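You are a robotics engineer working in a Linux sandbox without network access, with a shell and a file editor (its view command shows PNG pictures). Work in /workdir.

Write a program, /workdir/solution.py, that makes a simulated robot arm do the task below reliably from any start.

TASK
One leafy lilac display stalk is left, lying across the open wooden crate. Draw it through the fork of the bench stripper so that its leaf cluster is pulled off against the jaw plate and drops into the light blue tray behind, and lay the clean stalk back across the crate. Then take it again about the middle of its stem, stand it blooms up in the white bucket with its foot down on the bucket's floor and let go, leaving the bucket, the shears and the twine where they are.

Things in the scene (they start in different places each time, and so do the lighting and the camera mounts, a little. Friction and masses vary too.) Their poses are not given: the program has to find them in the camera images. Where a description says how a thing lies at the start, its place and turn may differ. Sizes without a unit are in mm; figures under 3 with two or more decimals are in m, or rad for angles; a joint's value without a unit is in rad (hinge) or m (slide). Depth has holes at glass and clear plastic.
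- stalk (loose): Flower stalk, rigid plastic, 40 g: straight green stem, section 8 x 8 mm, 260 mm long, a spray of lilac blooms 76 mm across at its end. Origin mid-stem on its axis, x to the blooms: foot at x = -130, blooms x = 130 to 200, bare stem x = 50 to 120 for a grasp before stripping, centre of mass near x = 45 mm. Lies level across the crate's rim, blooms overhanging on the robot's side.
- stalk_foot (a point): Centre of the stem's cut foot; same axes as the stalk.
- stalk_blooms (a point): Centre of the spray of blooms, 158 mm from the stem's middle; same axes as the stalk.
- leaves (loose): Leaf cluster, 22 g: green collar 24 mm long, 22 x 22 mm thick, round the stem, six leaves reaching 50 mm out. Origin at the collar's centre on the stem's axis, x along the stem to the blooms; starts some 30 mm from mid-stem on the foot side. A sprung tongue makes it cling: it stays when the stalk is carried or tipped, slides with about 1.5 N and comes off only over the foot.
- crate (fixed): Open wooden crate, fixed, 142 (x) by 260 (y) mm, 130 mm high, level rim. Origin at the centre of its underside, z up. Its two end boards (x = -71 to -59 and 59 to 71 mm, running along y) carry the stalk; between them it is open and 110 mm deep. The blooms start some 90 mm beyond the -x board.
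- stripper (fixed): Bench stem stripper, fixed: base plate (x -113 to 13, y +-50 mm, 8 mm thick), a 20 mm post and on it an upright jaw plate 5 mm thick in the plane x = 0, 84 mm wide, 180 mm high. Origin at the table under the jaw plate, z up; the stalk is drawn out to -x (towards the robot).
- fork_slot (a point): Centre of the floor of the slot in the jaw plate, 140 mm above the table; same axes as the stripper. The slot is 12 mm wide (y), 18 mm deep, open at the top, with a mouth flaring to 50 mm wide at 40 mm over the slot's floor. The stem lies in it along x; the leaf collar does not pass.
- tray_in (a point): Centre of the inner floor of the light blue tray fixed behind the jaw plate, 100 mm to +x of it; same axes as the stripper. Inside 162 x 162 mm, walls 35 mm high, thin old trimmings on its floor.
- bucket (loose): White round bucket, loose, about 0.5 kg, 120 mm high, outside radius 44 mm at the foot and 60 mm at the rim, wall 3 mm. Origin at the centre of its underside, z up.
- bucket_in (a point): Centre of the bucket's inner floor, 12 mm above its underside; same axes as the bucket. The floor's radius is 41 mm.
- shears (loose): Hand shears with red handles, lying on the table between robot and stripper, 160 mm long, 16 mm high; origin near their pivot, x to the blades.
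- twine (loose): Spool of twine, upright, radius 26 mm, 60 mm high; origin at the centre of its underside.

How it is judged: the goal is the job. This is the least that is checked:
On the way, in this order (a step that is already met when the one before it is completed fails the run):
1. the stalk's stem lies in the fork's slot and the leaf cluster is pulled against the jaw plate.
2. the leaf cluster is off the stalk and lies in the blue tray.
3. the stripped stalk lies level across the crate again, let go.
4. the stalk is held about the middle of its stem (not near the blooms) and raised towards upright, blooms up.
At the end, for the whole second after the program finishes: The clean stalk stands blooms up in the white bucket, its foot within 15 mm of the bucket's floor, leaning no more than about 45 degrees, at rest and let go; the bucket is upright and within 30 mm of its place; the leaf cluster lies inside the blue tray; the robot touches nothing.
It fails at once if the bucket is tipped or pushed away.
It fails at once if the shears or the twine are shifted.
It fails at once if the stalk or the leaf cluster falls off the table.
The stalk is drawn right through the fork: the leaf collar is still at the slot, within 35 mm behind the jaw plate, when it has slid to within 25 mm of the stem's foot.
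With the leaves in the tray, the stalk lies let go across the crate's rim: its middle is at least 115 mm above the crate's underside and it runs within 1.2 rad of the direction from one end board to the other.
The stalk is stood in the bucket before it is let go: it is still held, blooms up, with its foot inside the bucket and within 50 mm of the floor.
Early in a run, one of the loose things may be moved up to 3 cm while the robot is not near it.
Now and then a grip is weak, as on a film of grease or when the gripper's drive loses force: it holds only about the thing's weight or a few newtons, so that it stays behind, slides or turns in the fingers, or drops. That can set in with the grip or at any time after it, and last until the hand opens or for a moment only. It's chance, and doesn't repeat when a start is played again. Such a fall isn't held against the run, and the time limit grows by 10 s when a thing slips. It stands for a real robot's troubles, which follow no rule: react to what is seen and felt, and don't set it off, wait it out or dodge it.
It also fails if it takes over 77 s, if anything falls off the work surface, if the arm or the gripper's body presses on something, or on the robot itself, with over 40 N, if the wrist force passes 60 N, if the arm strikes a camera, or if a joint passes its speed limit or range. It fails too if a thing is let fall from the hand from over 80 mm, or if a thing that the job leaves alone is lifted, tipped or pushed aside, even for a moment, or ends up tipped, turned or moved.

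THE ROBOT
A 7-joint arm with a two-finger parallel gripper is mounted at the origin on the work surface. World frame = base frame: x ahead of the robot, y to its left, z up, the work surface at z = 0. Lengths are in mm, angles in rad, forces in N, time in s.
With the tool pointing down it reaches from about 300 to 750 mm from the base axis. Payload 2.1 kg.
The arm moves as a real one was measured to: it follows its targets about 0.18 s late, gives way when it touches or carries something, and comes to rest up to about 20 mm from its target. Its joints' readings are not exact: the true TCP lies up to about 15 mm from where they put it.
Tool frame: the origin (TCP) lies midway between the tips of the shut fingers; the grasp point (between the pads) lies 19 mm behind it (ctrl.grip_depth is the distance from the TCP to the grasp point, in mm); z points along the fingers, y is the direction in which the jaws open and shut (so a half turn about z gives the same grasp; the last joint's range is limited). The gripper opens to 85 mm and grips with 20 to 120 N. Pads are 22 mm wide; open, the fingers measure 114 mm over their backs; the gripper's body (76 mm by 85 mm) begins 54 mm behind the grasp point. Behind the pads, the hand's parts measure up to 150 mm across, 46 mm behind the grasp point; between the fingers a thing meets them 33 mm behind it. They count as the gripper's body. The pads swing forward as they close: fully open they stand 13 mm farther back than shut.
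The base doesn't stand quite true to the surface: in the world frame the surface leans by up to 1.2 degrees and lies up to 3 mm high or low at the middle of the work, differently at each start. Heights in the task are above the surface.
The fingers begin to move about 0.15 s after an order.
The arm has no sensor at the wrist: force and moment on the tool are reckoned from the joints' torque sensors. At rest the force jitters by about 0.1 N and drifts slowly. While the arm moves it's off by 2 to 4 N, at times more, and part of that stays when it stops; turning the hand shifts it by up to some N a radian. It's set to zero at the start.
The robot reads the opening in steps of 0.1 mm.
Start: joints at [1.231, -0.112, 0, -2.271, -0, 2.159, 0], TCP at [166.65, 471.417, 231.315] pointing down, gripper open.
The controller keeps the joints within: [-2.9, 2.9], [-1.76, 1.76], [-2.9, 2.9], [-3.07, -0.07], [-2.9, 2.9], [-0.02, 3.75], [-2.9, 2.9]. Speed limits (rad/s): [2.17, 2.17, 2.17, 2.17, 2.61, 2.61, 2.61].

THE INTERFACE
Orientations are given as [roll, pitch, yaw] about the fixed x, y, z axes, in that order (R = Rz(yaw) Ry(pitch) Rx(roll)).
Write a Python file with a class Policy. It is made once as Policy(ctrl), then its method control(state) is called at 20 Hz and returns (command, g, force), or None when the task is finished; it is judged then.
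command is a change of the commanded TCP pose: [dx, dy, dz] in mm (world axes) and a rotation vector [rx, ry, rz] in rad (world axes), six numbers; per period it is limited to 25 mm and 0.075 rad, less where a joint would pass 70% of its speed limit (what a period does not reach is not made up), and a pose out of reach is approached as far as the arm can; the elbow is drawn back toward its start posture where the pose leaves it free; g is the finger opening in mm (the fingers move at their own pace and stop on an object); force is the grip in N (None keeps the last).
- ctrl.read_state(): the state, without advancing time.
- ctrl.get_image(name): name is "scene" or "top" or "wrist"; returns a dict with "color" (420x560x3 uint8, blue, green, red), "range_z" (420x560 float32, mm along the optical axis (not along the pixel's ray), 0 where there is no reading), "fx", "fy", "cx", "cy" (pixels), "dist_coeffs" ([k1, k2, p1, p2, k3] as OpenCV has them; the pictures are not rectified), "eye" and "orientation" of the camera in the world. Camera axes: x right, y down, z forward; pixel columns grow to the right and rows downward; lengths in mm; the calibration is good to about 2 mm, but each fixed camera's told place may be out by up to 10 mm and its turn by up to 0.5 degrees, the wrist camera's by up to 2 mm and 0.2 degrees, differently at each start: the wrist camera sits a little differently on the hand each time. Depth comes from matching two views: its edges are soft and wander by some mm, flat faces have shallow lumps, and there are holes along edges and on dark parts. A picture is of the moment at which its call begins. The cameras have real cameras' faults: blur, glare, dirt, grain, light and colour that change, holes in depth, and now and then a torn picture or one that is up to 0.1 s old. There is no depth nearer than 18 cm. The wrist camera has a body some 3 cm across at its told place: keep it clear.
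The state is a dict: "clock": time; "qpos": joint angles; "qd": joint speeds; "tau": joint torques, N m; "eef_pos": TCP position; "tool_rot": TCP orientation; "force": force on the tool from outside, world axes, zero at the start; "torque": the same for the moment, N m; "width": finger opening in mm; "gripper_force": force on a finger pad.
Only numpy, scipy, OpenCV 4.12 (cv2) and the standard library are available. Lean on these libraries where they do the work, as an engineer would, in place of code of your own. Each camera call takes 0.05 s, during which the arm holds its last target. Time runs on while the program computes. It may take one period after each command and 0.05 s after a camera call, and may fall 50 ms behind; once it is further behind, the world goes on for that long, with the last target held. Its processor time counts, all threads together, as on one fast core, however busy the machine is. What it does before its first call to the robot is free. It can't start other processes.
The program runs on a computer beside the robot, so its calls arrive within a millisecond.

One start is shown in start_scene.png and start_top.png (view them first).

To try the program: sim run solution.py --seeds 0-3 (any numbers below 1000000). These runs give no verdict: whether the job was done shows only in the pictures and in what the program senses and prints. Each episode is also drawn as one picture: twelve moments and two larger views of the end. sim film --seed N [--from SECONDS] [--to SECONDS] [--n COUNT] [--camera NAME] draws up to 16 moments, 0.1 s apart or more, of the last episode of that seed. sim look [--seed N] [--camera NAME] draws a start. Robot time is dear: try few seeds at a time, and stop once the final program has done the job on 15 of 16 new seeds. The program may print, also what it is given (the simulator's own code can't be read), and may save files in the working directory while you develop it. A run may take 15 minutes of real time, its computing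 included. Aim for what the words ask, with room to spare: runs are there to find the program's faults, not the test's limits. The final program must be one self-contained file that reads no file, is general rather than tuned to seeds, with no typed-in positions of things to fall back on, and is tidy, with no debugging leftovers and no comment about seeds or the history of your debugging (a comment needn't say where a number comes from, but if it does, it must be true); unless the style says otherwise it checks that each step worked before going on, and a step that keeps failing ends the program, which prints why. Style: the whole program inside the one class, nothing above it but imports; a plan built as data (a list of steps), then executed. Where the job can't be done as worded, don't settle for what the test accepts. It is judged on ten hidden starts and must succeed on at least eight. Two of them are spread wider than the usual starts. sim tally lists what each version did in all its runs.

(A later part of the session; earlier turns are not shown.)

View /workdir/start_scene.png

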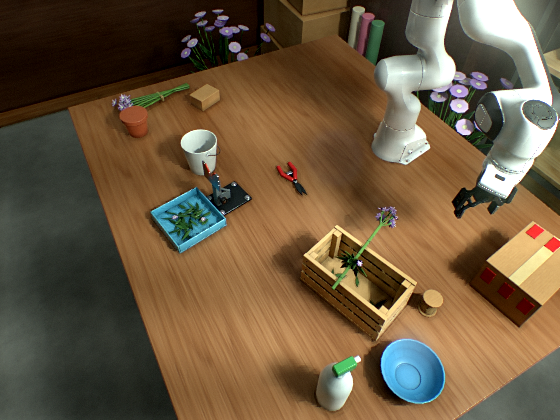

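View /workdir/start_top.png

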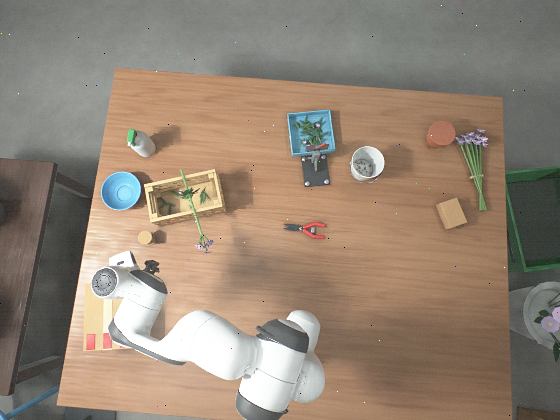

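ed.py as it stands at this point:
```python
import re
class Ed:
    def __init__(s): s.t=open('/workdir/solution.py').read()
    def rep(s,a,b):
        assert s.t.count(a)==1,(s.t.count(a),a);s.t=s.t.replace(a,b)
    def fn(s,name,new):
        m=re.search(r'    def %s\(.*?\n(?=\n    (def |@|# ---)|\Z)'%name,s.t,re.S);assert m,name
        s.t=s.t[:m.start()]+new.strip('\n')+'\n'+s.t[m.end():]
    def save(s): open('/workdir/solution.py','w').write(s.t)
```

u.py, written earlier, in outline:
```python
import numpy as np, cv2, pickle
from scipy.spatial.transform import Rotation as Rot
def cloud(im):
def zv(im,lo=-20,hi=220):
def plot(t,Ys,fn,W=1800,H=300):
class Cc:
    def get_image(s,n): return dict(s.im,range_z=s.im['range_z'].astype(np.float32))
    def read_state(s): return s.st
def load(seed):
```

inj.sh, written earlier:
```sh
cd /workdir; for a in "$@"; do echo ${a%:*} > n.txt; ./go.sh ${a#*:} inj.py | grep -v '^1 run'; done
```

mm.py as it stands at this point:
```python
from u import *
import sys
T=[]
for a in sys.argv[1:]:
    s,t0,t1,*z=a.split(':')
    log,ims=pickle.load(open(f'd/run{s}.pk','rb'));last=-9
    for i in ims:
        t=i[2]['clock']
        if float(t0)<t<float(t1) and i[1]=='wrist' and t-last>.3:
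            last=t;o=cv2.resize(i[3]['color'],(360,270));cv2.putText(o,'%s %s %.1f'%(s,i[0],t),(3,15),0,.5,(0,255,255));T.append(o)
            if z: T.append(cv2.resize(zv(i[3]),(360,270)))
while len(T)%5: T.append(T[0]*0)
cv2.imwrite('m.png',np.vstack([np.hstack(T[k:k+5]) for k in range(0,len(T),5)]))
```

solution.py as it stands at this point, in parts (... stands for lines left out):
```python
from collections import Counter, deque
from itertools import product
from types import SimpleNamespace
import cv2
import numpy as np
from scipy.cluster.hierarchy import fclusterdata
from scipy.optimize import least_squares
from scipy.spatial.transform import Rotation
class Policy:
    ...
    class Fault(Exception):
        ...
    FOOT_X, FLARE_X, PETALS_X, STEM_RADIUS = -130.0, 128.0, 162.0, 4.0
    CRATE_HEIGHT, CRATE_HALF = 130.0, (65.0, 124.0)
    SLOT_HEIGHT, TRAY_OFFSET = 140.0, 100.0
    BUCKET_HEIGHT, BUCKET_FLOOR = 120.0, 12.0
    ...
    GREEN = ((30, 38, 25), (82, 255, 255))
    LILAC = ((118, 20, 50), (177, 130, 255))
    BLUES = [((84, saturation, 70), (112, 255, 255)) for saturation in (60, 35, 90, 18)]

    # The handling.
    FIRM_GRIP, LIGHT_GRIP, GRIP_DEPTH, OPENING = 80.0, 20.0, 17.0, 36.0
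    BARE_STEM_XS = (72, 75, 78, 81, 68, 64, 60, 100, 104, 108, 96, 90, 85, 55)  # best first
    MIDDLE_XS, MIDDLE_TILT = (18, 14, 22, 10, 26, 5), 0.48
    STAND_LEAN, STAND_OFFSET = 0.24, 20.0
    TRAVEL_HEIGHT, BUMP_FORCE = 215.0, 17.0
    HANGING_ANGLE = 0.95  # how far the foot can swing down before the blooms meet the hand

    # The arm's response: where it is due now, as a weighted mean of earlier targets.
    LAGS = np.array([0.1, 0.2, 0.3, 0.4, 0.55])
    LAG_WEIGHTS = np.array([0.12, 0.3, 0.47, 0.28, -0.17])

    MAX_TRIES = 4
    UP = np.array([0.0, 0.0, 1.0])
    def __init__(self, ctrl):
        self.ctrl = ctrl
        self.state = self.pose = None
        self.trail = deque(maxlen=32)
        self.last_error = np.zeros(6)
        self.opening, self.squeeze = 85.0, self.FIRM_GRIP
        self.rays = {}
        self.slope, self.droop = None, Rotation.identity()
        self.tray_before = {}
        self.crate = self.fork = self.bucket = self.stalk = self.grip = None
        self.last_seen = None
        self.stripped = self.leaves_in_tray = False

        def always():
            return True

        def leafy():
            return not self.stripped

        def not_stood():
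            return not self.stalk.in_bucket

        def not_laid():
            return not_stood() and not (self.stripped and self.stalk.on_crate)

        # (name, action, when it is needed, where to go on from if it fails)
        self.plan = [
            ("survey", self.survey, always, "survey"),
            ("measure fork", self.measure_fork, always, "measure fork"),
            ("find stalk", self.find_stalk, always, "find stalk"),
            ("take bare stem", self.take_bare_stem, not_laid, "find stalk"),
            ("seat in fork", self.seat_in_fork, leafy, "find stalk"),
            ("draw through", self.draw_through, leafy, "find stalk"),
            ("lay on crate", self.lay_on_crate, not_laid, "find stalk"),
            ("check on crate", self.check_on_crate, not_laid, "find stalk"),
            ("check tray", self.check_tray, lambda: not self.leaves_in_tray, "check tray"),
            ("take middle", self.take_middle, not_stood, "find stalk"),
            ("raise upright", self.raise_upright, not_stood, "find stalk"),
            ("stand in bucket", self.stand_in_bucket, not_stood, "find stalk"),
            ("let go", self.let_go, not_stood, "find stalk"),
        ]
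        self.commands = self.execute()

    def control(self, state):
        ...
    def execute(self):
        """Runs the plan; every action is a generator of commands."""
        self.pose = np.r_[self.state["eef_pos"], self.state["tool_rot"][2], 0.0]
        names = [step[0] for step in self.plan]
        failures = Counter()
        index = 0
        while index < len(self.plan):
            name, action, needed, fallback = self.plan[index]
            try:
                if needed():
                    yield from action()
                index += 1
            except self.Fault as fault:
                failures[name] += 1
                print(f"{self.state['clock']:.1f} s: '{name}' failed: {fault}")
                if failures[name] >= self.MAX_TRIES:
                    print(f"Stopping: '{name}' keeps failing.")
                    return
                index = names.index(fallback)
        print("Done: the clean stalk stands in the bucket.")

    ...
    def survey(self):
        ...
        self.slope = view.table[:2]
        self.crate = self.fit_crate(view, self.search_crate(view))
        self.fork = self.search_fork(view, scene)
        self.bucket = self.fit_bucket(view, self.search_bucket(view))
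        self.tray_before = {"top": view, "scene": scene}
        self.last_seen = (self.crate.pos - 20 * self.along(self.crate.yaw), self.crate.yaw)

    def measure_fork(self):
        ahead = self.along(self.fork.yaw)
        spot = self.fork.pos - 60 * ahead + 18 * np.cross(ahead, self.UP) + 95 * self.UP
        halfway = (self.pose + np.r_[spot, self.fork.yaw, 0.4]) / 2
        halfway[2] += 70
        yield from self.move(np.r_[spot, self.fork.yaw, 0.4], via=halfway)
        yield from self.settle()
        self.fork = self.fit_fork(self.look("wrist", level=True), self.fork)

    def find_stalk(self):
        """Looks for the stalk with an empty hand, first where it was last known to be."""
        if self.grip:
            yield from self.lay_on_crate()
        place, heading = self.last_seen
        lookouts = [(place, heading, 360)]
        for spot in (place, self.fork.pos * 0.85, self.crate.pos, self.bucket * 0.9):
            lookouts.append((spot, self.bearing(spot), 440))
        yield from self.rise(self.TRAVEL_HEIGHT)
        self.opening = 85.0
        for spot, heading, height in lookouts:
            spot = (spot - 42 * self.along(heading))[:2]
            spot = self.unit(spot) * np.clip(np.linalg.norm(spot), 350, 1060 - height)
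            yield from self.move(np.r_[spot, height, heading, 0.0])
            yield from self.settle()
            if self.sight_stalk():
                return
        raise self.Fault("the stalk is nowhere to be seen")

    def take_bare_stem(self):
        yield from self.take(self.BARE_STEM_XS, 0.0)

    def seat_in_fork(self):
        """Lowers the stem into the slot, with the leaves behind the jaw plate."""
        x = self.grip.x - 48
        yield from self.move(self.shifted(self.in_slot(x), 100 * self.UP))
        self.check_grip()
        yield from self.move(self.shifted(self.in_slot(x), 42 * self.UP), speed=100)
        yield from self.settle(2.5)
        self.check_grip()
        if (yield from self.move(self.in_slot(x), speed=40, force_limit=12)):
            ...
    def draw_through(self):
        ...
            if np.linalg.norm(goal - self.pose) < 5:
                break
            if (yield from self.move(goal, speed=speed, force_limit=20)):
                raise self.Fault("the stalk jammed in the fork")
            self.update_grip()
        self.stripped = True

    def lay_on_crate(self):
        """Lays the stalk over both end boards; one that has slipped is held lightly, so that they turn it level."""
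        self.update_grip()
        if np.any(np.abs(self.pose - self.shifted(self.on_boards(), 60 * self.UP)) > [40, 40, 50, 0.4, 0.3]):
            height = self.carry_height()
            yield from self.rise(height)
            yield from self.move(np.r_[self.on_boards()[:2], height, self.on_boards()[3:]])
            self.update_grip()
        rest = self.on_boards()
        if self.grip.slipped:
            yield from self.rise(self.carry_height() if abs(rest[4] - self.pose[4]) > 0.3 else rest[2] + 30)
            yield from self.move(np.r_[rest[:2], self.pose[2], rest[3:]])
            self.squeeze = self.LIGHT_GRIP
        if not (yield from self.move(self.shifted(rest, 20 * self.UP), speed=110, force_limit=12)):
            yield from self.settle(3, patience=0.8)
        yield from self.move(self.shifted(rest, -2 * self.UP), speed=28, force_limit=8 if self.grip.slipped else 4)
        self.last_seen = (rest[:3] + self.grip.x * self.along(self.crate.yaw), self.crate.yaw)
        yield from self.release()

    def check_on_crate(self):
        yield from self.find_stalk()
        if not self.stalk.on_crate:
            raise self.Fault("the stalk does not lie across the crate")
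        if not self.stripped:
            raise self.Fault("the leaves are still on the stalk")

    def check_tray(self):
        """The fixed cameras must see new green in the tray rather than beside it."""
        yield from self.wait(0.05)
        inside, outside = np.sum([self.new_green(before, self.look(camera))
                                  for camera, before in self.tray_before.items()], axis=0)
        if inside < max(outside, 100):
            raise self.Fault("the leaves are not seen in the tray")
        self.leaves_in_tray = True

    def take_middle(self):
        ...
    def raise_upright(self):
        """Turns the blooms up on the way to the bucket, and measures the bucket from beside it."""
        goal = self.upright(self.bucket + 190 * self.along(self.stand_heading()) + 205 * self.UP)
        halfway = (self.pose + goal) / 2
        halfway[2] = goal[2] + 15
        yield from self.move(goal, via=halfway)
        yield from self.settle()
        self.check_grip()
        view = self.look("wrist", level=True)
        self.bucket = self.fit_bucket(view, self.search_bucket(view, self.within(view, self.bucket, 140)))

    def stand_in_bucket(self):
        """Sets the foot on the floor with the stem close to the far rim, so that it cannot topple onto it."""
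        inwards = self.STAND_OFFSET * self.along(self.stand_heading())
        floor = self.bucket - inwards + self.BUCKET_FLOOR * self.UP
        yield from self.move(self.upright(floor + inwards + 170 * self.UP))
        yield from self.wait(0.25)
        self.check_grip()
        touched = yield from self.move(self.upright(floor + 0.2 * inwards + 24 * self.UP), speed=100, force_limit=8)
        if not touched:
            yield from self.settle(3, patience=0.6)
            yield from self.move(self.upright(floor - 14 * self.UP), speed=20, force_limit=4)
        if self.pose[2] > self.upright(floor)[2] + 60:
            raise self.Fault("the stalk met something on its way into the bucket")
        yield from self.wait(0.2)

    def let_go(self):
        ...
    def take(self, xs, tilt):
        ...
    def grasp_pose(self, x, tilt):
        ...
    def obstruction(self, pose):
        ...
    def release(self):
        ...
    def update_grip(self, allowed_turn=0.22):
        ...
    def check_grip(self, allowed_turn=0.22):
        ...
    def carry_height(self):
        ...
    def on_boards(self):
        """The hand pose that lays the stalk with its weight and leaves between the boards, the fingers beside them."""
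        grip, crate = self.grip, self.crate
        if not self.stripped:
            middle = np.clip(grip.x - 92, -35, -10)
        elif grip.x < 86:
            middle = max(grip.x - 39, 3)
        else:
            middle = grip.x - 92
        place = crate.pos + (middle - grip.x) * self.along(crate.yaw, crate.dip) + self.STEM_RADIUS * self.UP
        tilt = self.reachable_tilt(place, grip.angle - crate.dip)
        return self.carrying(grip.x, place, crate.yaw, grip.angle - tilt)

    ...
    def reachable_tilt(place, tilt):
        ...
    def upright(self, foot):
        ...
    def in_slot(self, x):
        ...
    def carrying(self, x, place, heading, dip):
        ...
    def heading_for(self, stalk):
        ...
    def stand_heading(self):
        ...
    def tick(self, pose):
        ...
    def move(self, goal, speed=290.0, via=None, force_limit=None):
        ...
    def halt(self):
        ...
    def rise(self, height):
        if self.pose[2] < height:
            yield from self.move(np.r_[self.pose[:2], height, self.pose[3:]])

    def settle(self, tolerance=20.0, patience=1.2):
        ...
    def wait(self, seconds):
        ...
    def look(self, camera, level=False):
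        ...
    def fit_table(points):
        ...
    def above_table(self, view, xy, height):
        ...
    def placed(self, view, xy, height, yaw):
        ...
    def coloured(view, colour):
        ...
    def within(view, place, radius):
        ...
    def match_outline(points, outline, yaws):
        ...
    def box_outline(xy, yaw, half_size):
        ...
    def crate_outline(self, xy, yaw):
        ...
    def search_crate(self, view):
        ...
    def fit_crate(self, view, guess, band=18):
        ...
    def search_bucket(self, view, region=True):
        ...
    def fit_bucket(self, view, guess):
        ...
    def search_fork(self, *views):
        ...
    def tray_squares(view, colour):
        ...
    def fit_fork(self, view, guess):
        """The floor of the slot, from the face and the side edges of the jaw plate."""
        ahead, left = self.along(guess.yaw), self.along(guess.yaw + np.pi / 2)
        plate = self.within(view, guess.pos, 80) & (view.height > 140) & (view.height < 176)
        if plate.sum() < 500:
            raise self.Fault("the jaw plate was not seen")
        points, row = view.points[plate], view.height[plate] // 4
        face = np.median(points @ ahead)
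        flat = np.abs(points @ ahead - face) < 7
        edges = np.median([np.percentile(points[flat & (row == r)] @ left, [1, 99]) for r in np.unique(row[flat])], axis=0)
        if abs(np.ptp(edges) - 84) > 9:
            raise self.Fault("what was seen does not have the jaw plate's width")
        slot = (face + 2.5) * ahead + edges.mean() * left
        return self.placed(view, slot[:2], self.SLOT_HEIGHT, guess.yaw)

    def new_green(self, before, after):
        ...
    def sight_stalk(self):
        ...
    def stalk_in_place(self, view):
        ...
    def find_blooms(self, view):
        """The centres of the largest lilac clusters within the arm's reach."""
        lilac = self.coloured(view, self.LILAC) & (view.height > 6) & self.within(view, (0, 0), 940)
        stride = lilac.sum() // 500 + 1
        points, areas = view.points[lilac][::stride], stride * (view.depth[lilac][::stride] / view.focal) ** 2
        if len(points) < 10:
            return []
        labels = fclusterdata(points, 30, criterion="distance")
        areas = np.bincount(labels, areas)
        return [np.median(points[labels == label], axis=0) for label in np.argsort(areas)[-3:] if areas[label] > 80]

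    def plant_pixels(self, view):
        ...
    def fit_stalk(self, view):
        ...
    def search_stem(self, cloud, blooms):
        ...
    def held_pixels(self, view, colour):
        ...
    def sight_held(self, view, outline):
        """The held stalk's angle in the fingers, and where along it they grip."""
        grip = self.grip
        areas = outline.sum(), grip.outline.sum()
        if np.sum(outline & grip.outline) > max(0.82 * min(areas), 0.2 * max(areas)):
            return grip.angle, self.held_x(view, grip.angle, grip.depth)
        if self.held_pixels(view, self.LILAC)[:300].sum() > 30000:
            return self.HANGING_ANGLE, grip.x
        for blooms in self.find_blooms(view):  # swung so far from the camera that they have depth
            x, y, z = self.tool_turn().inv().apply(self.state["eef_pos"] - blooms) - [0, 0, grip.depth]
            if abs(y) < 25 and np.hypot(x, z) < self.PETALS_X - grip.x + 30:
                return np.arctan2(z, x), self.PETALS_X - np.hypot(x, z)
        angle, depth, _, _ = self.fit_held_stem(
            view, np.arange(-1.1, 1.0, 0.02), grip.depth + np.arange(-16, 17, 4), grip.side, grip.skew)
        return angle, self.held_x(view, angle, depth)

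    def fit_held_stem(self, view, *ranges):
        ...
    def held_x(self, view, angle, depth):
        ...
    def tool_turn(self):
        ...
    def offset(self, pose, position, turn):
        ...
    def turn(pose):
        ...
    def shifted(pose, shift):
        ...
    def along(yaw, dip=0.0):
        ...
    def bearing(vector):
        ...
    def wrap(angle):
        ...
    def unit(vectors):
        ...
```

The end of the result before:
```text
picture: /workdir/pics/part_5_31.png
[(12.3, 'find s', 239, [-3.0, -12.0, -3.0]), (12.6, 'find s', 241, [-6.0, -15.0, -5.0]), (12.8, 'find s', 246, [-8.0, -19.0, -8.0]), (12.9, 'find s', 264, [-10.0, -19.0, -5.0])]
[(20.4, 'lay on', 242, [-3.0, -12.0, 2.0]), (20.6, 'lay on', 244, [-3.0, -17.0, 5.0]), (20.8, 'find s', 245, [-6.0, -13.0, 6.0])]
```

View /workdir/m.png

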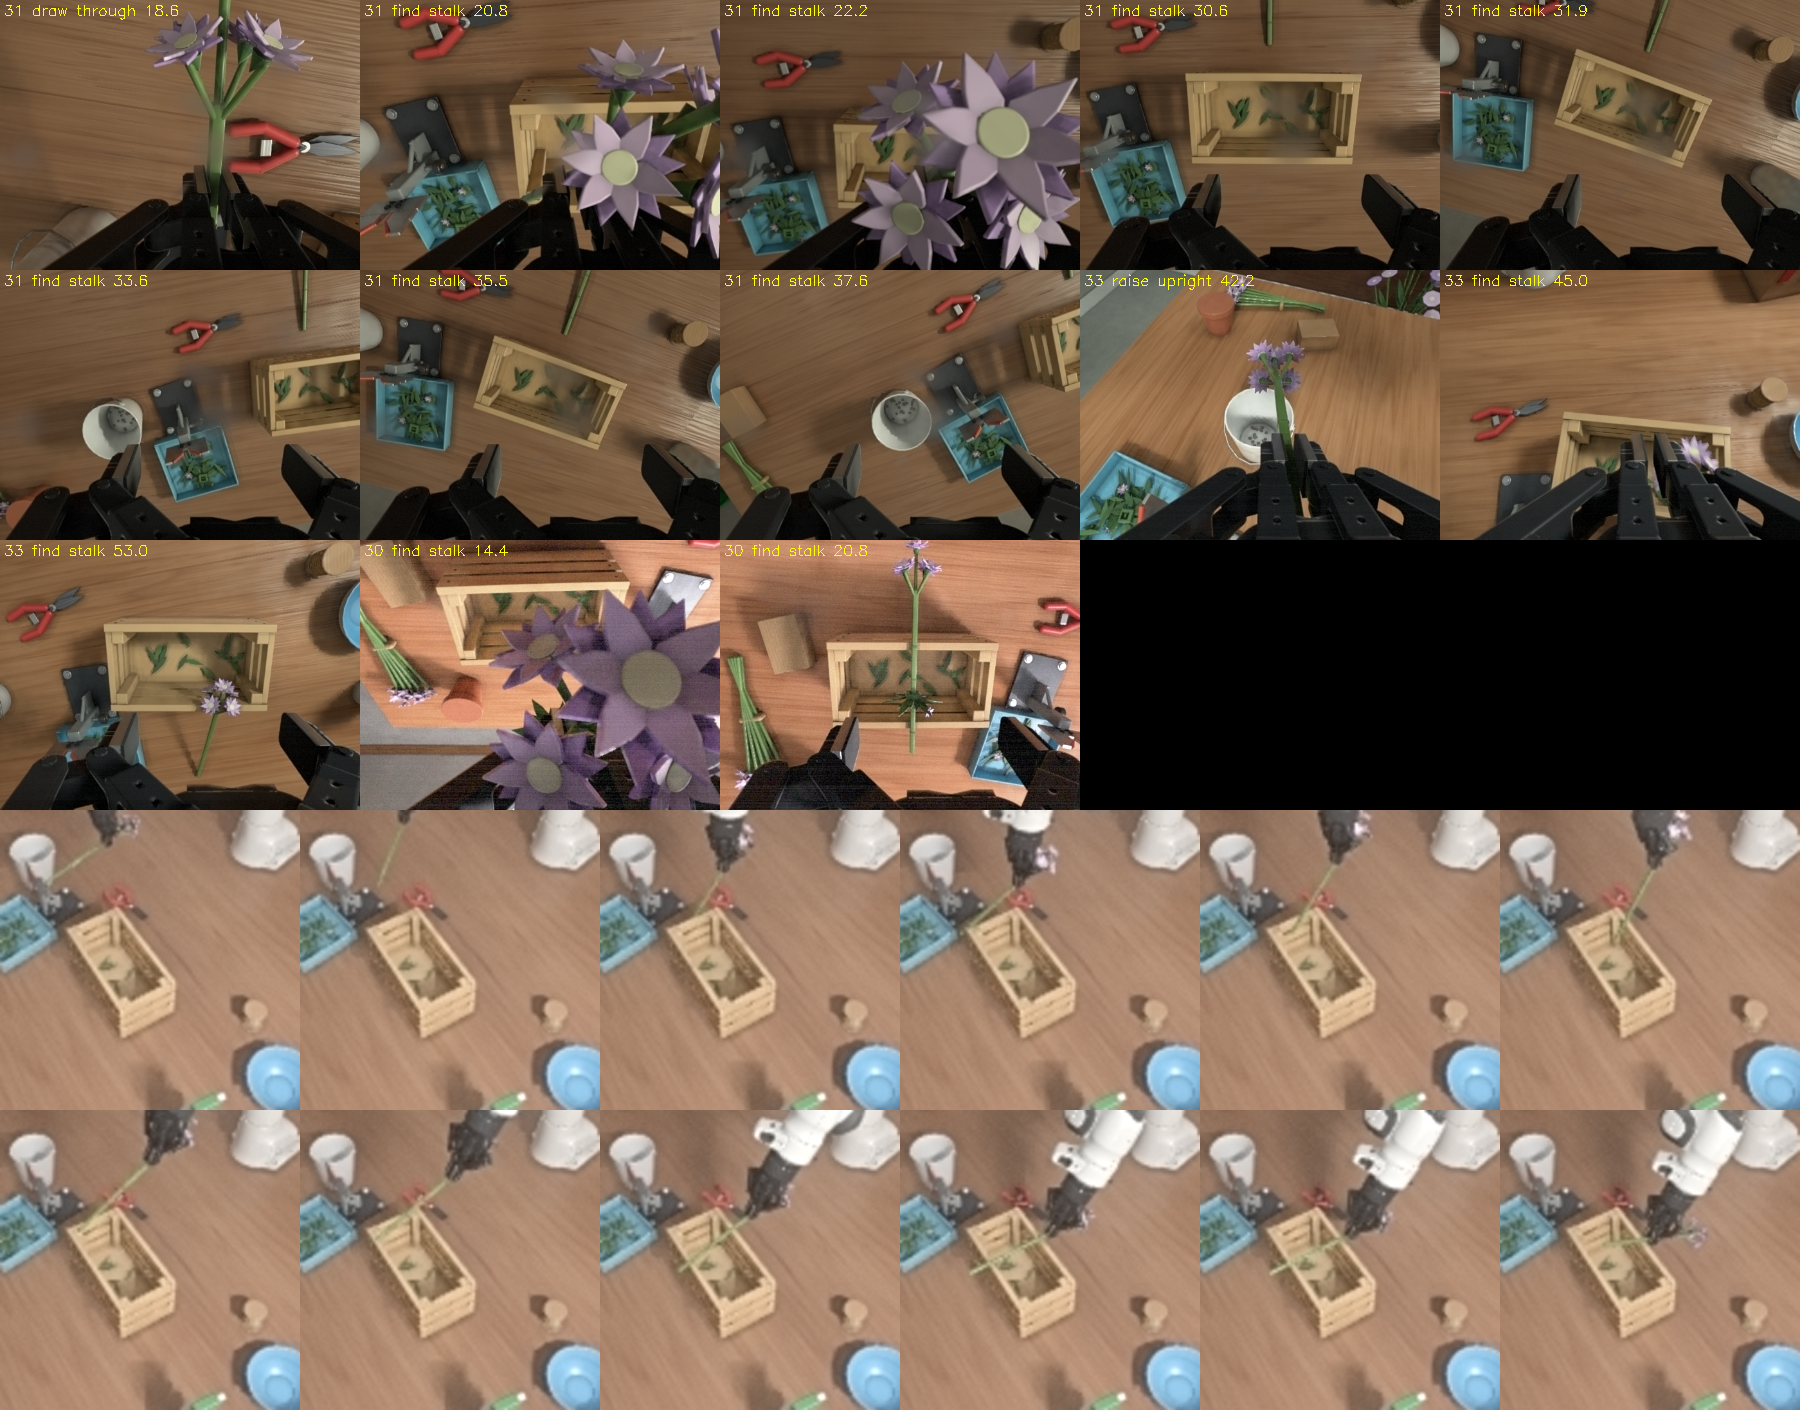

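```bash
cd /workdir; cat > e9.py <<'E'
from ed import *
e=Ed()
e.fn('find_stalk','''
    def find_stalk(self):
        """Empties the hand if need be, and looks for the stalk from above."""
        if self.grip:
            yield from self.lay_on_crate()
        yield from self.rise(self.TRAVEL_HEIGHT)
        self.opening = 85.0
        for spot, heading, height in self.lookouts():
            spot = (spot - 42 * self.along(heading))[:2]
            spot = self.unit(spot) * np.clip(np.linalg.norm(spot), 330, 1060 - height)
            yield from self.move(np.r_[spot, height, heading, 0.0])
            yield from self.settle()
            if self.sight_stalk():
                return
        raise self.Fault("the stalk is nowhere to be seen")

    def lookouts(self):
        """Where to look, in turn: where the stalk last was, where a fixed camera sees blooms, then all round."""
        place, heading = self.last_seen
        yield place, heading, 360
        for camera in ("scene", "top"):
            for spot in self.find_blooms(self.look(camera))[-1:]:
                yield spot, self.bearing(spot), 440
        for spot in (place, self.fork.pos * 0.75, self.crate.pos * 0.75, self.bucket * 0.85):
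            yield spot, self.bearing(spot), 440
''')
e.rep('''        lilac = self.coloured(view, self.LILAC) & (view.height > 6) & self.within(view, (0, 0), 940)
''','''        lilac = self.coloured(view, self.LILAC) & (view.height > 6) & (view.height < 400)
        lilac &= self.within(view, (0, 0), 940) & (view.points[..., 0] > 100)
''')
e.rep("within the arm's reach.","ahead of the arm and within its reach, the largest last.")
e.rep("""The centres of the largest lilac clusters ahead""","""The centres of up to three lilac clusters ahead""")
e.fn('lay_on_crate','''
    def lay_on_crate(self):
        """Lays the stalk over both end boards; one that has slipped is held lightly, so that they turn it level."""
        self.update_grip()
        if np.any(np.abs(self.pose - self.shifted(self.on_boards(), 60 * self.UP)) > [40, 40, 50, 0.4, 0.3]):
            for _ in range(2):
                yield from self.rise(self.carry_height())
                yield from self.wait(0.05)
                self.update_grip()
            yield from self.move(np.r_[self.on_boards()[:2], self.carry_height(), self.on_boards()[3:]])
            self.update_grip()
        rest = self.on_boards()
        if self.grip.slipped:
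            yield from self.rise(self.carry_height() if abs(rest[4] - self.pose[4]) > 0.3 else rest[2] + 30)
            if self.grip.angle - rest[4] < -0.4:  # hanging blooms go down outside the near board
                outside = self.shifted(rest, -105 * self.along(self.crate.yaw) + 125 * self.UP)
                yield from self.move(np.r_[outside[:2], self.pose[2], outside[3:]])
                yield from self.move(outside, speed=130)
            else:
                yield from self.move(np.r_[rest[:2], self.pose[2], rest[3:]])
            self.squeeze = self.LIGHT_GRIP
        if not (yield from self.move(self.shifted(rest, 20 * self.UP), speed=110, force_limit=12)):
            yield from self.settle(3, patience=0.8)
        yield from self.move(self.shifted(rest, -2 * self.UP), speed=28, force_limit=8 if self.grip.slipped else 4)
        self.last_seen = (rest[:3] + self.grip.x * self.along(self.crate.yaw), self.crate.yaw)
        yield from self.release()
''')
e.rep("        elif grip.x < 86:\n","        elif grip.x < 86 or grip.slipped:\n")
e.rep('''self.PETALS_X - np.hypot(x, z)
''','''max(grip.x, self.PETALS_X - np.hypot(x, z))
        if outline[:260].sum() < 400:
            return self.FLIPPED_ANGLE, grip.x
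''')
e.rep("    HANGING_ANGLE = 0.95  # how far the foot can swing down before the blooms meet the hand\n","    HANGING_ANGLE, FLIPPED_ANGLE = 0.95, -1.4  # how far a loose stalk swings either way until it meets the hand\n")
e.rep("> 30000:","> 24000:")
e.rep("self.pose[2] < height:","self.pose[2] < height - 3:")
e.save()
E
python3 e9.py; python3 - <<'E'
from u import *
for s in (21,30,31,33,34):
    p,log,ims,look=load(s);print(s,[int(p.held_pixels(look(i),p.LILAC)[:300].sum()/1000) for i in ims if i[1]=='wrist' and i[2]['width']<20],[np.round(p.find_blooms(look(i))[-1:]) for i in ims[:2]])
E
bash inj.sh 1:35 3:31 1:36
```

```text
21 [5, 5, 7, 7, 8, 7, 7, 7, 0, 0, 0, 0, 0] [array([[ 347., -235.,  134.]], dtype=float32), array([[ 327., -261.,  129.]], dtype=float32)]
30 [6, 6, 6, 38, 37, 37, 42, 5, 6, 6, 7, 7, 7, 7, 7, 7, 7, 0, 0, 0, 0, 0, 0] [array([[486., 608.,  11.]], dtype=float32), array([[ 335., -409.,  114.]], dtype=float32)]
31 [5, 5, 5, 5, 5, 6, 7, 7, 7, 19, 22, 40, 40] [array([[ 633., -102.,   21.]], dtype=float32), array([[204., 450., 324.]], dtype=float32)]
33 [5, 3, 3, 3, 6, 7, 7, 7, 7, 6, 7, 7, 7, 0, 0, 0, 0, 0, 0, 0, 0, 11, 12, 12, 11, 13, 0, 0, 0, 0, 0, 0] [array([[351., 250., 128.]], dtype=float32), array([[338., 246., 119.]], dtype=float32)]
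34 [3, 5, 5, 5, 3, 3, 3, 3, 3, 4, 4, 4, 3, 0, 0, 0, 0, 0, 0] [array([[499., 580.,  17.]], dtype=float32), array([[442., 372.,  41.]], dtype=float32)]
seed 35: ran (44.87 s, 0.07 s of it while the program computed)
  peaks : {'wrist_N': 7.98, 'joint_speed': 0.61}
    ('raise upright', 0.3, 99, 7.985)
    Done: the clean stalk stands in the bucket.
    5.2 find stalk ('c', ([-25., 4.]), True) | 10.8 take bare stem [72.385 16.101] | 26.1 check on crate ('c', ([32.,3.]), True) | 26.3 check tray [ 975.0. 1031.0.] | 31.9 take middle [14.643 16.943] | 40.0 stand in bucket -3.2 | 43.5 let go ('lean', 40.9, ([-1., 35., 17.]))
seed 35 drawn, picture: /workdir/pics/film_41_35.png
seed 31: ran (47.27 s, 0.07 s of it while the program computed)
  peaks : {'wrist_N': 4.29, 'joint_speed': 0.68}
    ('draw through', 0.5, 99, 7.975)
       grip draw through 18.6 [ 0.004 72.482  0.   ] [ 0.16  72.482  0.   ]
       grip lay on crate 19.5 [ 0.16  72.482  0.   ] [ 0.95  72.482  1.   ]
    Done: the clean stalk stands in the bucket.
    5.2 find stalk ('c', ([-32., 3.]), True) | 10.8 take bare stem [72.482 16.076] | 27.9 check on crate ('c', ([45.,4.]), True) | 28.0 check tray [1251.0.756. 52.] | 33.6 take middle [15.165 17.396] | 42.5 stand in bucket -3.1 | 45.9 let go ('lean', 40.1, ([-14.,22.,24.]))
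seed 31 drawn, picture: /workdir/pics/film_42_31.png
seed 36: ran (68.78 s, 0.07 s of it while the program computed)
  peaks : {'wrist_N': 5.88, 'joint_speed': 0.65}
    ('raise upright', 0.3, 99, 7.985)
    9.4 s: 'take bare stem' failed: the stalk slipped out of the fingers
       grip seat in fork 17.4 [ 0.007 70.39   0.   ] [ 0.12 70.39  0.  ]
       grip raise upright 39.8 [ 0.485 14.319  0.   ] [-1.305 14.319  1.   ]
    39.8 s: 'raise upright' failed: the stalk moved in the fingers
    Done: the clean stalk stands in the bucket.
    4.8 find stalk ('c', ([-32., 4.]), True) | 11.1 find stalk ('c', ([-30., 3.]), True) | 16.1 take bare stem [70.3916.862] | 30.4 check on crate ('c', ([28.,3.]), True) | 30.6 check tray [1614.0. 1132.0.] | 36.1 take middle [14.319 16.188] | 49.7 find stalk ('c', ([-1.,3.]), True) | 55.4 take middle [14.003 16.177] | 64.0 stand in bucket 2.0 | 67.3 let go ('lean', 41.3, ([ -7., -35.,14.]))
seed 36 drawn, picture: /workdir/pics/film_43_36.png
```

```bash
cd /workdir; python3 - <<'E'
from u import *
for s,t in ((36,9.4),(23,9.2),(33,10.2),(30,25.6)):
    log,_=pickle.load(open(f'd/run{s}.pk','rb'));print(s,[(round(l[0]['eef_pos'][2]),round(l[0]['width'],1),round(l[0]['gripper_force'])) for l in log if t-1.3<l[0]['clock']<t+.1][::2])
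E
cat > e10.py <<'E'
from ed import *
e=Ed()
e.rep("self.stripped = self.leaves_in_tray = False","self.stripped = self.leaves_in_tray = self.foot_set_down = False")
e.rep("return not self.stalk.in_bucket","return not (self.foot_set_down and self.stalk.in_bucket)")
e.rep('''into the bucket")
''','''into the bucket")
        self.foot_set_down = True
''')
e.rep('''        def not_stood''','''        def tray_unchecked():
            return not self.leaves_in_tray

        def not_stood''')
e.rep("lambda: not self.leaves_in_tray","tray_unchecked")
e.rep('''            ("stand in bucket"''','''            ("measure bucket", self.measure_bucket, not_stood, "measure bucket"),
            ("stand in bucket"''')
e.rep("yield from action()\n","yield from action() or ()\n")
e.rep("every action is a generator of commands.","an action that moves the arm is a generator of commands.")
e.rep('''from above."""
        yield from self.wait(0.05)
''','''from above."""
''')
e.rep('''beside it."""
        yield from self.wait(0.05)
''','''beside it."""
''')
e.rep('''        view = self.look("wrist", level=True)
        self.bucket = self.fit_bucket(view, self.search_bucket(view, self.within(view, self.bucket, 140)))
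''','''
    def measure_bucket(self):
        """Measures the bucket from beside it, as the median of three pictures."""
        views = (self.look("wrist", level=True) for _ in range(3))
        self.bucket = np.median([self.fit_bucket(view, self.search_bucket(view, self.within(view, self.bucket, 140)))
                                 for view in views], axis=0)
''')
e.rep("on the way to the bucket, and measures the bucket from beside it.","on the way to the bucket.")
e.rep('''        self.fork = self.fit_fork(self.look("wrist", level=True), self.fork)
''','''        fits = [self.fit_fork(self.look("wrist", level=True), self.fork) for _ in range(3)]
        self.fork.pos = np.median(fits, axis=0)
''')
e.rep('''    def measure_fork(self):
''','''    def measure_fork(self):
        """Measures the slot from in front of the jaw plate, as the median of three pictures."""
''')
e.rep("return self.placed(view, slot[:2], self.SLOT_HEIGHT, guess.yaw)","return self.above_table(view, slot[:2], self.SLOT_HEIGHT)")
e.rep('''            for spot in self.find_blooms(self.look(camera))[-1:]:
                yield spot, self.bearing(spot), 440
''','''            near = [spot for spot in self.find_blooms(self.look(camera))
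                    if np.linalg.norm((spot - place)[:2]) < 400 and spot[2] < 280]
            if near:
                yield near[-1], self.bearing(near[-1]), 440
''')
e.rep('''print(f"Stopping: '{name}' keeps failing.")''','''print(f"Stopping, as '{name}' keeps failing: {fault}")''')
e.save()
E
python3 e10.py; awk 'length>120{print FILENAME": "FNR}' solution.py; sed -n 1,470p solution.py
```

```text
36 [(127, 36.0, 0), (128, 36.0, 0), (128, 36.0, 0), (128, 22.7, 0), (128, 7.7, 6), (128, 5.9, 78), (128, 5.9, 78), (128, 7.9, 4), (128, 7.9, 3), (130, 7.9, 3), (135, 7.9, 2), (144, 7.9, 2), (153, 1.0, 0)]
23 [(131, 36.0, 0), (133, 36.0, 0), (133, 36.0, 0), (134, 36.0, 0), (134, 22.7, 0), (134, 7.7, 6), (134, 5.8, 78), (134, 5.8, 78), (134, 7.9, 3), (134, 8.0, 2), (136, 8.0, 2), (141, 8.0, 2), (150, 7.9, 1), (159, 0.1, 0)]
33 [(123, 36.0, 0), (124, 36.0, 0), (124, 22.7, 0), (124, 7.7, 13), (124, 6.1, 78), (124, 6.1, 78), (124, 8.0, 2), (124, 8.0, 1), (126, 8.0, 1), (130, 8.0, 1), (139, 8.0, 1), (148, 4.3, 0)]
30 [(126, 36.0, 0), (128, 36.0, 0), (128, 36.0, 0), (129, 30.1, 0), (128, 15.2, 0), (129, 5.9, 78), (129, 5.9, 78), (129, 7.7, 11), (129, 8.0, 2), (129, 8.0, 2), (132, 8.0, 1), (139, 8.0, 1), (148, 7.9, 1), (156, 0.0, 0)]
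solution.py: 632
solution.py: 644
from collections import Counter, deque
from itertools import product
from types import SimpleNamespace

import cv2
import numpy as np
from scipy.cluster.hierarchy import fclusterdata
from scipy.optimize import least_squares
from scipy.spatial.transform import Rotation


class Policy:
    """Strips the lilac stalk, lays it back on the crate and stands it in the bucket.

    The top camera finds things roughly; the wrist camera measures each one from
    close by, which cancels most of the arm's own position error.

    A hand pose is [x, y, z, heading, tilt]: the heading is the yaw of the tool's x
    axis, and a positive tilt swings the fingers from straight down to that heading.
    The stalk is always held with its foot to the heading and its blooms on the
    camera's side. Lengths are in mm, angles in rad.
    """

    class Fault(Exception):
        """A step did not work."""

    # The things. Places along the stalk are in its own x.
    FOOT_X, FLARE_X, PETALS_X, STEM_RADIUS = -130.0, 128.0, 162.0, 4.0
    CRATE_HEIGHT, CRATE_HALF = 130.0, (65.0, 124.0)
    SLOT_HEIGHT, TRAY_OFFSET = 140.0, 100.0
    BUCKET_HEIGHT, BUCKET_FLOOR = 120.0, 12.0

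    # Colours as HSV ranges.
    GREEN = ((30, 38, 25), (82, 255, 255))
    LILAC = ((118, 20, 50), (177, 130, 255))
    BLUES = [((84, saturation, 70), (112, 255, 255)) for saturation in (60, 35, 90, 18)]

    # The handling.
    FIRM_GRIP, LIGHT_GRIP, GRIP_DEPTH, OPENING = 80.0, 20.0, 17.0, 36.0
    BARE_STEM_XS = (72, 75, 78, 81, 68, 64, 60, 100, 104, 108, 96, 90, 85, 55)  # best first
    MIDDLE_XS, MIDDLE_TILT = (18, 14, 22, 10, 26, 5), 0.48
    STAND_LEAN, STAND_OFFSET = 0.24, 20.0
    TRAVEL_HEIGHT, BUMP_FORCE = 215.0, 17.0
    HANGING_ANGLE, FLIPPED_ANGLE = 0.95, -1.4  # how far a loose stalk swings either way until it meets the hand

    # The arm's response: where it is due now, as a weighted mean of earlier targets.
    LAGS = np.array([0.1, 0.2, 0.3, 0.4, 0.55])
    LAG_WEIGHTS = np.array([0.12, 0.3, 0.47, 0.28, -0.17])

    MAX_TRIES = 4
    UP = np.array([0.0, 0.0, 1.0])

    def __init__(self, ctrl):
        self.ctrl = ctrl
        self.state = self.pose = None
        self.trail = deque(maxlen=32)
        self.last_error = np.zeros(6)
        self.opening, self.squeeze = 85.0, self.FIRM_GRIP
        self.rays = {}
        self.slope, self.droop = None, Rotation.identity()
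        self.tray_before = {}
        self.crate = self.fork = self.bucket = self.stalk = self.grip = None
        self.last_seen = None
        self.stripped = self.leaves_in_tray = self.foot_set_down = False

        def always():
            return True

        def leafy():
            return not self.stripped

        def tray_unchecked():
            return not self.leaves_in_tray

        def not_stood():
            return not (self.foot_set_down and self.stalk.in_bucket)

        def not_laid():
            return not_stood() and not (self.stripped and self.stalk.on_crate)

        # (name, action, when it is needed, where to go on from if it fails)
        self.plan = [
            ("survey", self.survey, always, "survey"),
            ("measure fork", self.measure_fork, always, "measure fork"),
            ("find stalk", self.find_stalk, always, "find stalk"),
            ("take bare stem", self.take_bare_stem, not_laid, "find stalk"),
            ("seat in fork", self.seat_in_fork, leafy, "find stalk"),
            ("draw through", self.draw_through, leafy, "find stalk"),
            ("lay on crate", self.lay_on_crate, not_laid, "find stalk"),
            ("check on crate", self.check_on_crate, not_laid, "find stalk"),
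            ("check tray", self.check_tray, tray_unchecked, "check tray"),
            ("take middle", self.take_middle, not_stood, "find stalk"),
            ("raise upright", self.raise_upright, not_stood, "find stalk"),
            ("measure bucket", self.measure_bucket, not_stood, "measure bucket"),
            ("stand in bucket", self.stand_in_bucket, not_stood, "find stalk"),
            ("let go", self.let_go, not_stood, "find stalk"),
        ]
        self.commands = self.execute()

    def control(self, state):
        self.state = state
        command = next(self.commands, None)
        if command is None:
            return None
        return command, self.opening, self.squeeze

    def execute(self):
        """Runs the plan; an action that moves the arm is a generator of commands."""
        self.pose = np.r_[self.state["eef_pos"], self.state["tool_rot"][2], 0.0]
        names = [step[0] for step in self.plan]
        failures = Counter()
        index = 0
        while index < len(self.plan):
            name, action, needed, fallback = self.plan[index]
            try:
                if needed():
                    yield from action() or ()
                index += 1
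            except self.Fault as fault:
                failures[name] += 1
                print(f"{self.state['clock']:.1f} s: '{name}' failed: {fault}")
                if failures[name] >= self.MAX_TRIES:
                    print(f"Stopping, as '{name}' keeps failing: {fault}")
                    return
                index = names.index(fallback)
        print("Done: the clean stalk stands in the bucket.")

    # ---------------------------------------------------------------- steps

    def survey(self):
        """Finds the crate, the stripper and the bucket from above."""
        view, scene = self.look("top"), self.look("scene")
        self.slope = view.table[:2]
        self.crate = self.fit_crate(view, self.search_crate(view))
        self.fork = self.search_fork(view, scene)
        self.bucket = self.fit_bucket(view, self.search_bucket(view))
        self.tray_before = {"top": view, "scene": scene}
        self.last_seen = (self.crate.pos - 20 * self.along(self.crate.yaw), self.crate.yaw)

    def measure_fork(self):
        """Measures the slot from in front of the jaw plate, as the median of three pictures."""
        ahead = self.along(self.fork.yaw)
        spot = self.fork.pos - 60 * ahead + 18 * np.cross(ahead, self.UP) + 95 * self.UP
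        halfway = (self.pose + np.r_[spot, self.fork.yaw, 0.4]) / 2
        halfway[2] += 70
        yield from self.move(np.r_[spot, self.fork.yaw, 0.4], via=halfway)
        yield from self.settle()
        fits = [self.fit_fork(self.look("wrist", level=True), self.fork) for _ in range(3)]
        self.fork.pos = np.median(fits, axis=0)

    def find_stalk(self):
        """Empties the hand if need be, and looks for the stalk from above."""
        if self.grip:
            yield from self.lay_on_crate()
        yield from self.rise(self.TRAVEL_HEIGHT)
        self.opening = 85.0
        for spot, heading, height in self.lookouts():
            spot = (spot - 42 * self.along(heading))[:2]
            spot = self.unit(spot) * np.clip(np.linalg.norm(spot), 330, 1060 - height)
            yield from self.move(np.r_[spot, height, heading, 0.0])
            yield from self.settle()
            if self.sight_stalk():
                return
        raise self.Fault("the stalk is nowhere to be seen")

    def lookouts(self):
        """Where to look, in turn: where the stalk last was, where a fixed camera sees blooms, then all round."""
        place, heading = self.last_seen
        yield place, heading, 360
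        for camera in ("scene", "top"):
            near = [spot for spot in self.find_blooms(self.look(camera))
                    if np.linalg.norm((spot - place)[:2]) < 400 and spot[2] < 280]
            if near:
                yield near[-1], self.bearing(near[-1]), 440
        for spot in (place, self.fork.pos * 0.75, self.crate.pos * 0.75, self.bucket * 0.85):
            yield spot, self.bearing(spot), 440

    def take_bare_stem(self):
        yield from self.take(self.BARE_STEM_XS, 0.0)

    def seat_in_fork(self):
        """Lowers the stem into the slot, with the leaves behind the jaw plate."""
        x = self.grip.x - 48
        yield from self.move(self.shifted(self.in_slot(x), 100 * self.UP))
        self.check_grip()
        yield from self.move(self.shifted(self.in_slot(x), 42 * self.UP), speed=100)
        yield from self.settle(2.5)
        self.check_grip()
        if (yield from self.move(self.in_slot(x), speed=40, force_limit=12)):
            raise self.Fault("the stem did not go into the slot")

    def draw_through(self):
        """Pulls the stalk back along its own axis until its foot is clear of the plate."""
        for x, speed in ((-70, 75), (self.FOOT_X - 20, 50), (self.FOOT_X - 20, 50)):
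            goal = self.in_slot(x)
            if np.linalg.norm(goal - self.pose) < 5:
                break
            if (yield from self.move(goal, speed=speed, force_limit=20)):
                raise self.Fault("the stalk jammed in the fork")
            self.update_grip()
        self.stripped = True

    def lay_on_crate(self):
        """Lays the stalk over both end boards; one that has slipped is held lightly, so that they turn it level."""
        self.update_grip()
        if np.any(np.abs(self.pose - self.shifted(self.on_boards(), 60 * self.UP)) > [40, 40, 50, 0.4, 0.3]):
            for _ in range(2):
                yield from self.rise(self.carry_height())
                yield from self.wait(0.05)
                self.update_grip()
            yield from self.move(np.r_[self.on_boards()[:2], self.carry_height(), self.on_boards()[3:]])
            self.update_grip()
        rest = self.on_boards()
        if self.grip.slipped:
            yield from self.rise(self.carry_height() if abs(rest[4] - self.pose[4]) > 0.3 else rest[2] + 30)
            if self.grip.angle - rest[4] < -0.4:  # hanging blooms go down outside the near board
                outside = self.shifted(rest, -105 * self.along(self.crate.yaw) + 125 * self.UP)
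                yield from self.move(np.r_[outside[:2], self.pose[2], outside[3:]])
                yield from self.move(outside, speed=130)
            else:
                yield from self.move(np.r_[rest[:2], self.pose[2], rest[3:]])
            self.squeeze = self.LIGHT_GRIP
        if not (yield from self.move(self.shifted(rest, 20 * self.UP), speed=110, force_limit=12)):
            yield from self.settle(3, patience=0.8)
        yield from self.move(self.shifted(rest, -2 * self.UP), speed=28, force_limit=8 if self.grip.slipped else 4)
        self.last_seen = (rest[:3] + self.grip.x * self.along(self.crate.yaw), self.crate.yaw)
        yield from self.release()

    def check_on_crate(self):
        yield from self.find_stalk()
        if not self.stalk.on_crate:
            raise self.Fault("the stalk does not lie across the crate")
        if not self.stripped:
            raise self.Fault("the leaves are still on the stalk")

    def check_tray(self):
        """The fixed cameras must see new green in the tray rather than beside it."""
        inside, outside = np.sum([self.new_green(before, self.look(camera))
                                  for camera, before in self.tray_before.items()], axis=0)
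        if inside < max(outside, 100):
            raise self.Fault("the leaves are not seen in the tray")
        self.leaves_in_tray = True

    def take_middle(self):
        yield from self.take(self.MIDDLE_XS, self.MIDDLE_TILT)

    def raise_upright(self):
        """Turns the blooms up on the way to the bucket."""
        goal = self.upright(self.bucket + 190 * self.along(self.stand_heading()) + 205 * self.UP)
        halfway = (self.pose + goal) / 2
        halfway[2] = goal[2] + 15
        yield from self.move(goal, via=halfway)
        yield from self.settle()
        self.check_grip()

    def measure_bucket(self):
        """Measures the bucket from beside it, as the median of three pictures."""
        views = (self.look("wrist", level=True) for _ in range(3))
        self.bucket = np.median([self.fit_bucket(view, self.search_bucket(view, self.within(view, self.bucket, 140)))
                                 for view in views], axis=0)

    def stand_in_bucket(self):
        """Sets the foot on the floor with the stem close to the far rim, so that it cannot topple onto it."""
        inwards = self.STAND_OFFSET * self.along(self.stand_heading())
        floor = self.bucket - inwards + self.BUCKET_FLOOR * self.UP
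        yield from self.move(self.upright(floor + inwards + 170 * self.UP))
        yield from self.wait(0.25)
        self.check_grip()
        touched = yield from self.move(self.upright(floor + 0.2 * inwards + 24 * self.UP), speed=100, force_limit=8)
        if not touched:
            yield from self.settle(3, patience=0.6)
            yield from self.move(self.upright(floor - 14 * self.UP), speed=20, force_limit=4)
        if self.pose[2] > self.upright(floor)[2] + 60:
            raise self.Fault("the stalk met something on its way into the bucket")
        self.foot_set_down = True
        yield from self.wait(0.2)

    def let_go(self):
        """Opens the hand, backs away from the stem and looks at the result."""
        yield from self.release()
        back = self.along(self.pose[3])
        yield from self.move(self.shifted(self.pose, 70 * back + 50 * self.UP), speed=120)
        self.opening = 85.0
        yield from self.move(self.pose + np.r_[90 * back + 160 * self.UP, 0, -0.15])
        yield from self.settle()
        self.last_seen = (self.bucket - 110 * back, self.bearing(self.bucket))
        for _ in range(6):
            before = self.stalk
            if self.sight_stalk() and self.stalk.in_bucket and before.to_foot @ self.stalk.to_foot > np.cos(0.015):
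                return
            yield from self.wait(0.6)
        yield from self.rise(420)
        raise self.Fault("the stalk does not stand still in the bucket")

    # ------------------------------------------------------------- handling

    def take(self, xs, tilt):
        """Grips the stem at the first free x, the fingers tilted towards the foot, and lifts it in two stages."""
        stalk = self.stalk
        pose = min((self.grasp_pose(x, tilt) for x in xs), key=self.obstruction)
        self.opening, self.squeeze = self.OPENING, self.FIRM_GRIP
        above = self.shifted(pose, max(45, 0 if stalk.on_crate else 195 - pose[2]) * self.UP)
        yield from self.move(above, speed=200, via=above + [0.25, 0.25, 0.6, 0.4, 0.4] * (self.pose - above))
        yield from self.settle(3.5, patience=0.9)
        if not self.stalk_in_place(self.look("wrist")):
            raise self.Fault("the stalk has been moved")
        if (yield from self.move(pose, speed=65, force_limit=8)):
            raise self.Fault("the fingers met something on their way to the stem")
        yield from self.settle(1.8, patience=0.7)
        self.opening = 0.0
        yield from self.wait(0.55)
        if not 4 < self.state["width"] < 13:
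            yield from self.release()
            raise self.Fault("the fingers did not close on the stem")
        middle, to_foot = self.tool_turn().inv().apply([stalk.pos - self.state["eef_pos"], stalk.to_foot])
        x = middle[0] / to_foot[0]
        self.grip = grip = SimpleNamespace(x=x, depth=x * to_foot[2] - middle[2], slipped=False,
                                           angle=np.arctan2(to_foot[2], to_foot[0]))
        stalk.on_crate = False
        view = self.look("wrist")
        grip.outline = self.held_pixels(view, self.GREEN)
        _, _, grip.side, grip.skew = self.fit_held_stem(
            view, grip.angle, grip.depth, np.arange(-4, 4, 0.15), np.arange(-0.03, 0.03, 0.002))
        yield from self.move(self.shifted(pose, 30 * self.UP), speed=70)
        yield from self.wait(0.2)
        self.check_grip(allowed_turn=0.09)
        yield from self.rise(self.carry_height())
        yield from self.wait(0.1)
        self.check_grip()

    def grasp_pose(self, x, tilt):
        stalk = self.stalk
        place = stalk.pos - x * stalk.to_foot
        pose = np.r_[place, self.heading_for(stalk), self.reachable_tilt(place, tilt + np.arcsin(stalk.to_foot[2]))]
        depth = np.clip(place[2] - self.above_table(stalk.view, place[:2], 6)[2], 4, self.GRIP_DEPTH)
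        return self.shifted(pose, depth * self.turn(pose).apply(self.UP))

    def obstruction(self, pose):
        """How much of the stalk's surroundings lies where the open hand would be; a few stray points count as none."""
        x, y, z = self.turn(pose).inv().apply(self.stalk.surroundings - pose[:3]).T
        fingers = (np.abs(x) < 19) & (np.abs(np.abs(y) - 25) < 15) & (z < 2)
        body = (np.abs(x) < 45) & (np.abs(y) < 75) & (z < -55)
        return np.sum(fingers | body) // 6

    def release(self):
        self.grip = None
        for self.opening in np.linspace(self.state["width"], 14, 5):
            yield from self.wait(0.05)
        self.opening = self.OPENING
        yield from self.wait(0.35)

    def update_grip(self, allowed_turn=0.22):
        """Follows the stalk if two pictures show it moved in the fingers; more than a small turn is a slip."""
        grip = self.grip
        for _ in range(2):
            view = self.look("wrist")
            outline = self.held_pixels(view, self.GREEN)
            angle, x = self.sight_held(view, outline)
            turn, slide = abs(angle - grip.angle), abs(x - grip.x)
            if turn < 0.05 and slide < 14:
                return
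        grip.angle, grip.outline = angle, outline
        if turn > allowed_turn or slide >= 14:
            grip.slipped, grip.x = True, x

    def check_grip(self, allowed_turn=0.22):
        self.update_grip(allowed_turn)
        if self.grip.slipped:
            raise self.Fault("the stalk moved in the fingers")

    def carry_height(self):
        """The hand's height at which the held stalk's lower end clears the things on the table."""
        grip = self.grip
        to_foot, to_blooms = grip.x - self.FOOT_X, self.PETALS_X + 30 - grip.x
        slant = np.sin(grip.angle - self.pose[4])
        return self.TRAVEL_HEIGHT + 0.9 * max(slant * to_foot, -slant * to_blooms, 140 * grip.slipped)

    def on_boards(self):
        """The hand pose that lays the stalk with its weight and leaves between the boards, the fingers beside them."""
        grip, crate = self.grip, self.crate
        if not self.stripped:
            middle = np.clip(grip.x - 92, -35, -10)
        elif grip.x < 86 or grip.slipped:
            middle = max(grip.x - 39, 3)
        else:
            middle = grip.x - 92
        place = crate.pos + (middle - grip.x) * self.along(crate.yaw, crate.dip) + self.STEM_RADIUS * self.UP
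        tilt = self.reachable_tilt(place, grip.angle - crate.dip)
        return self.carrying(grip.x, place, crate.yaw, grip.angle - tilt)

    @staticmethod
    def reachable_tilt(place, tilt):
        """Limits a tilt; pointing the fingers back at the base costs reach."""
        return np.clip(tilt, np.interp(np.hypot(*place[:2]), [560, 760], [-0.75, 0.0]), 0.55)

    def upright(self, foot):
        return self.carrying(self.FOOT_X, foot, self.stand_heading(), np.pi / 2 - self.STAND_LEAN)

    def in_slot(self, x):
        return self.carrying(x, self.fork.pos + 7 * self.UP, self.fork.yaw, self.fork.dip)

    def carrying(self, x, place, heading, dip):
        """The hand pose that puts the held stalk's point x at a place, its foot dipping below level."""
        pose = np.r_[place + (x - self.grip.x) * self.along(heading, dip), heading, self.grip.angle - dip]
        return self.shifted(pose, self.grip.depth * self.turn(pose).apply(self.UP))

    def heading_for(self, stalk):
        """The heading of the stalk's foot, as far as the last joint can follow it."""
        outwards = self.bearing(stalk.pos)
        return outwards + np.clip(self.wrap(self.bearing(stalk.to_foot) - outwards), -2.7, 2.7)

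    def stand_heading(self):
        """Puts the tilted hand on the robot's side of the bucket, towards the middle of the table."""
        return self.bearing(self.bucket) - np.copysign(2.3, self.bucket[1] - self.crate.pos[1])

    # --------------------------------------------------------------- motion

    def tick(self, pose):
        """One period: advances the path and corrects the arm's sag and sticking with a PI term."""
        position, force = self.state["eef_pos"], self.state["force"]
        if self.grip and self.state["width"] < 3:
            self.grip = None
            self.last_seen = (position, self.bearing(position))
            raise self.Fault("the stalk slipped out of the fingers")
        now = self.ctrl.read_state()["clock"]
        self.trail.append(np.r_[now - 0.049, self.pose])
        self.trail.append(np.r_[now, pose])
        times, *columns = np.transpose(self.trail)
        due = np.array([np.interp(self.state["clock"] - self.LAGS, times, column) for column in columns])
        error = self.offset(due @ self.LAG_WEIGHTS, position, self.tool_turn())
        unstick = np.repeat([2.0, 0.006], 3)
        gain = np.interp(np.abs(self.state["qd"]).max(), [0.25, 0.7], [0.1, 0.03])
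        correction = gain * (error + np.clip(error, -unstick, unstick)) + 0.2 * (error - self.last_error)
        if np.linalg.norm(force) > 22:
            correction = np.r_[0.03 * force, 0, 0, 0]  # give way instead of pressing on
        command = self.offset(pose, self.pose[:3], self.turn(self.pose)) + correction
        self.pose, self.last_error = pose, error
        yield command

    def move(self, goal, speed=290.0, via=None, force_limit=None):
        """Moves smoothly at a mean speed; stops and returns True at force_limit (twice that sideways).

        Without a limit no touch is expected, and a carried stalk bumping into something is a fault.
        """
        start = self.pose
        bow = np.zeros(5) if via is None else via - (start + goal) / 2
        length = np.linalg.norm(goal[:3] - start[:3]) + np.linalg.norm(bow[:3])
        angle = np.linalg.norm(goal[3:] - start[3:])
        duration = max(length / speed, np.sqrt(length / 220), angle / 0.8, np.sqrt(angle / 0.7), 0.1)
        free_force = self.state["force"]
        catch_up = np.ones(4 if force_limit else 0)
        for u in np.r_[np.linspace(0, 1, int(duration * 20) + 2)[1:], catch_up]:
            s = u * u * (3 - 2 * u)
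            yield from self.tick(start + s * (goal - start) + 4 * s * (1 - s) * bow)
            force = self.state["force"]
            if force_limit:
                if np.linalg.norm((force - free_force) / [2, 2, 1]) > force_limit:
                    yield from self.halt()
                    return True
            elif self.grip and np.linalg.norm(force) > max(self.BUMP_FORCE, np.linalg.norm(free_force) + 10):
                yield from self.halt()
                raise self.Fault("the stalk caught on something")
        return False

    def halt(self):
        """Takes the target back to where the hand is."""
        here = np.r_[self.state["eef_pos"], self.pose[3:]]
        for pose in np.linspace(self.pose, here, int(np.linalg.norm(here - self.pose) / 22) + 2)[1:]:
            yield from self.tick(pose)
```

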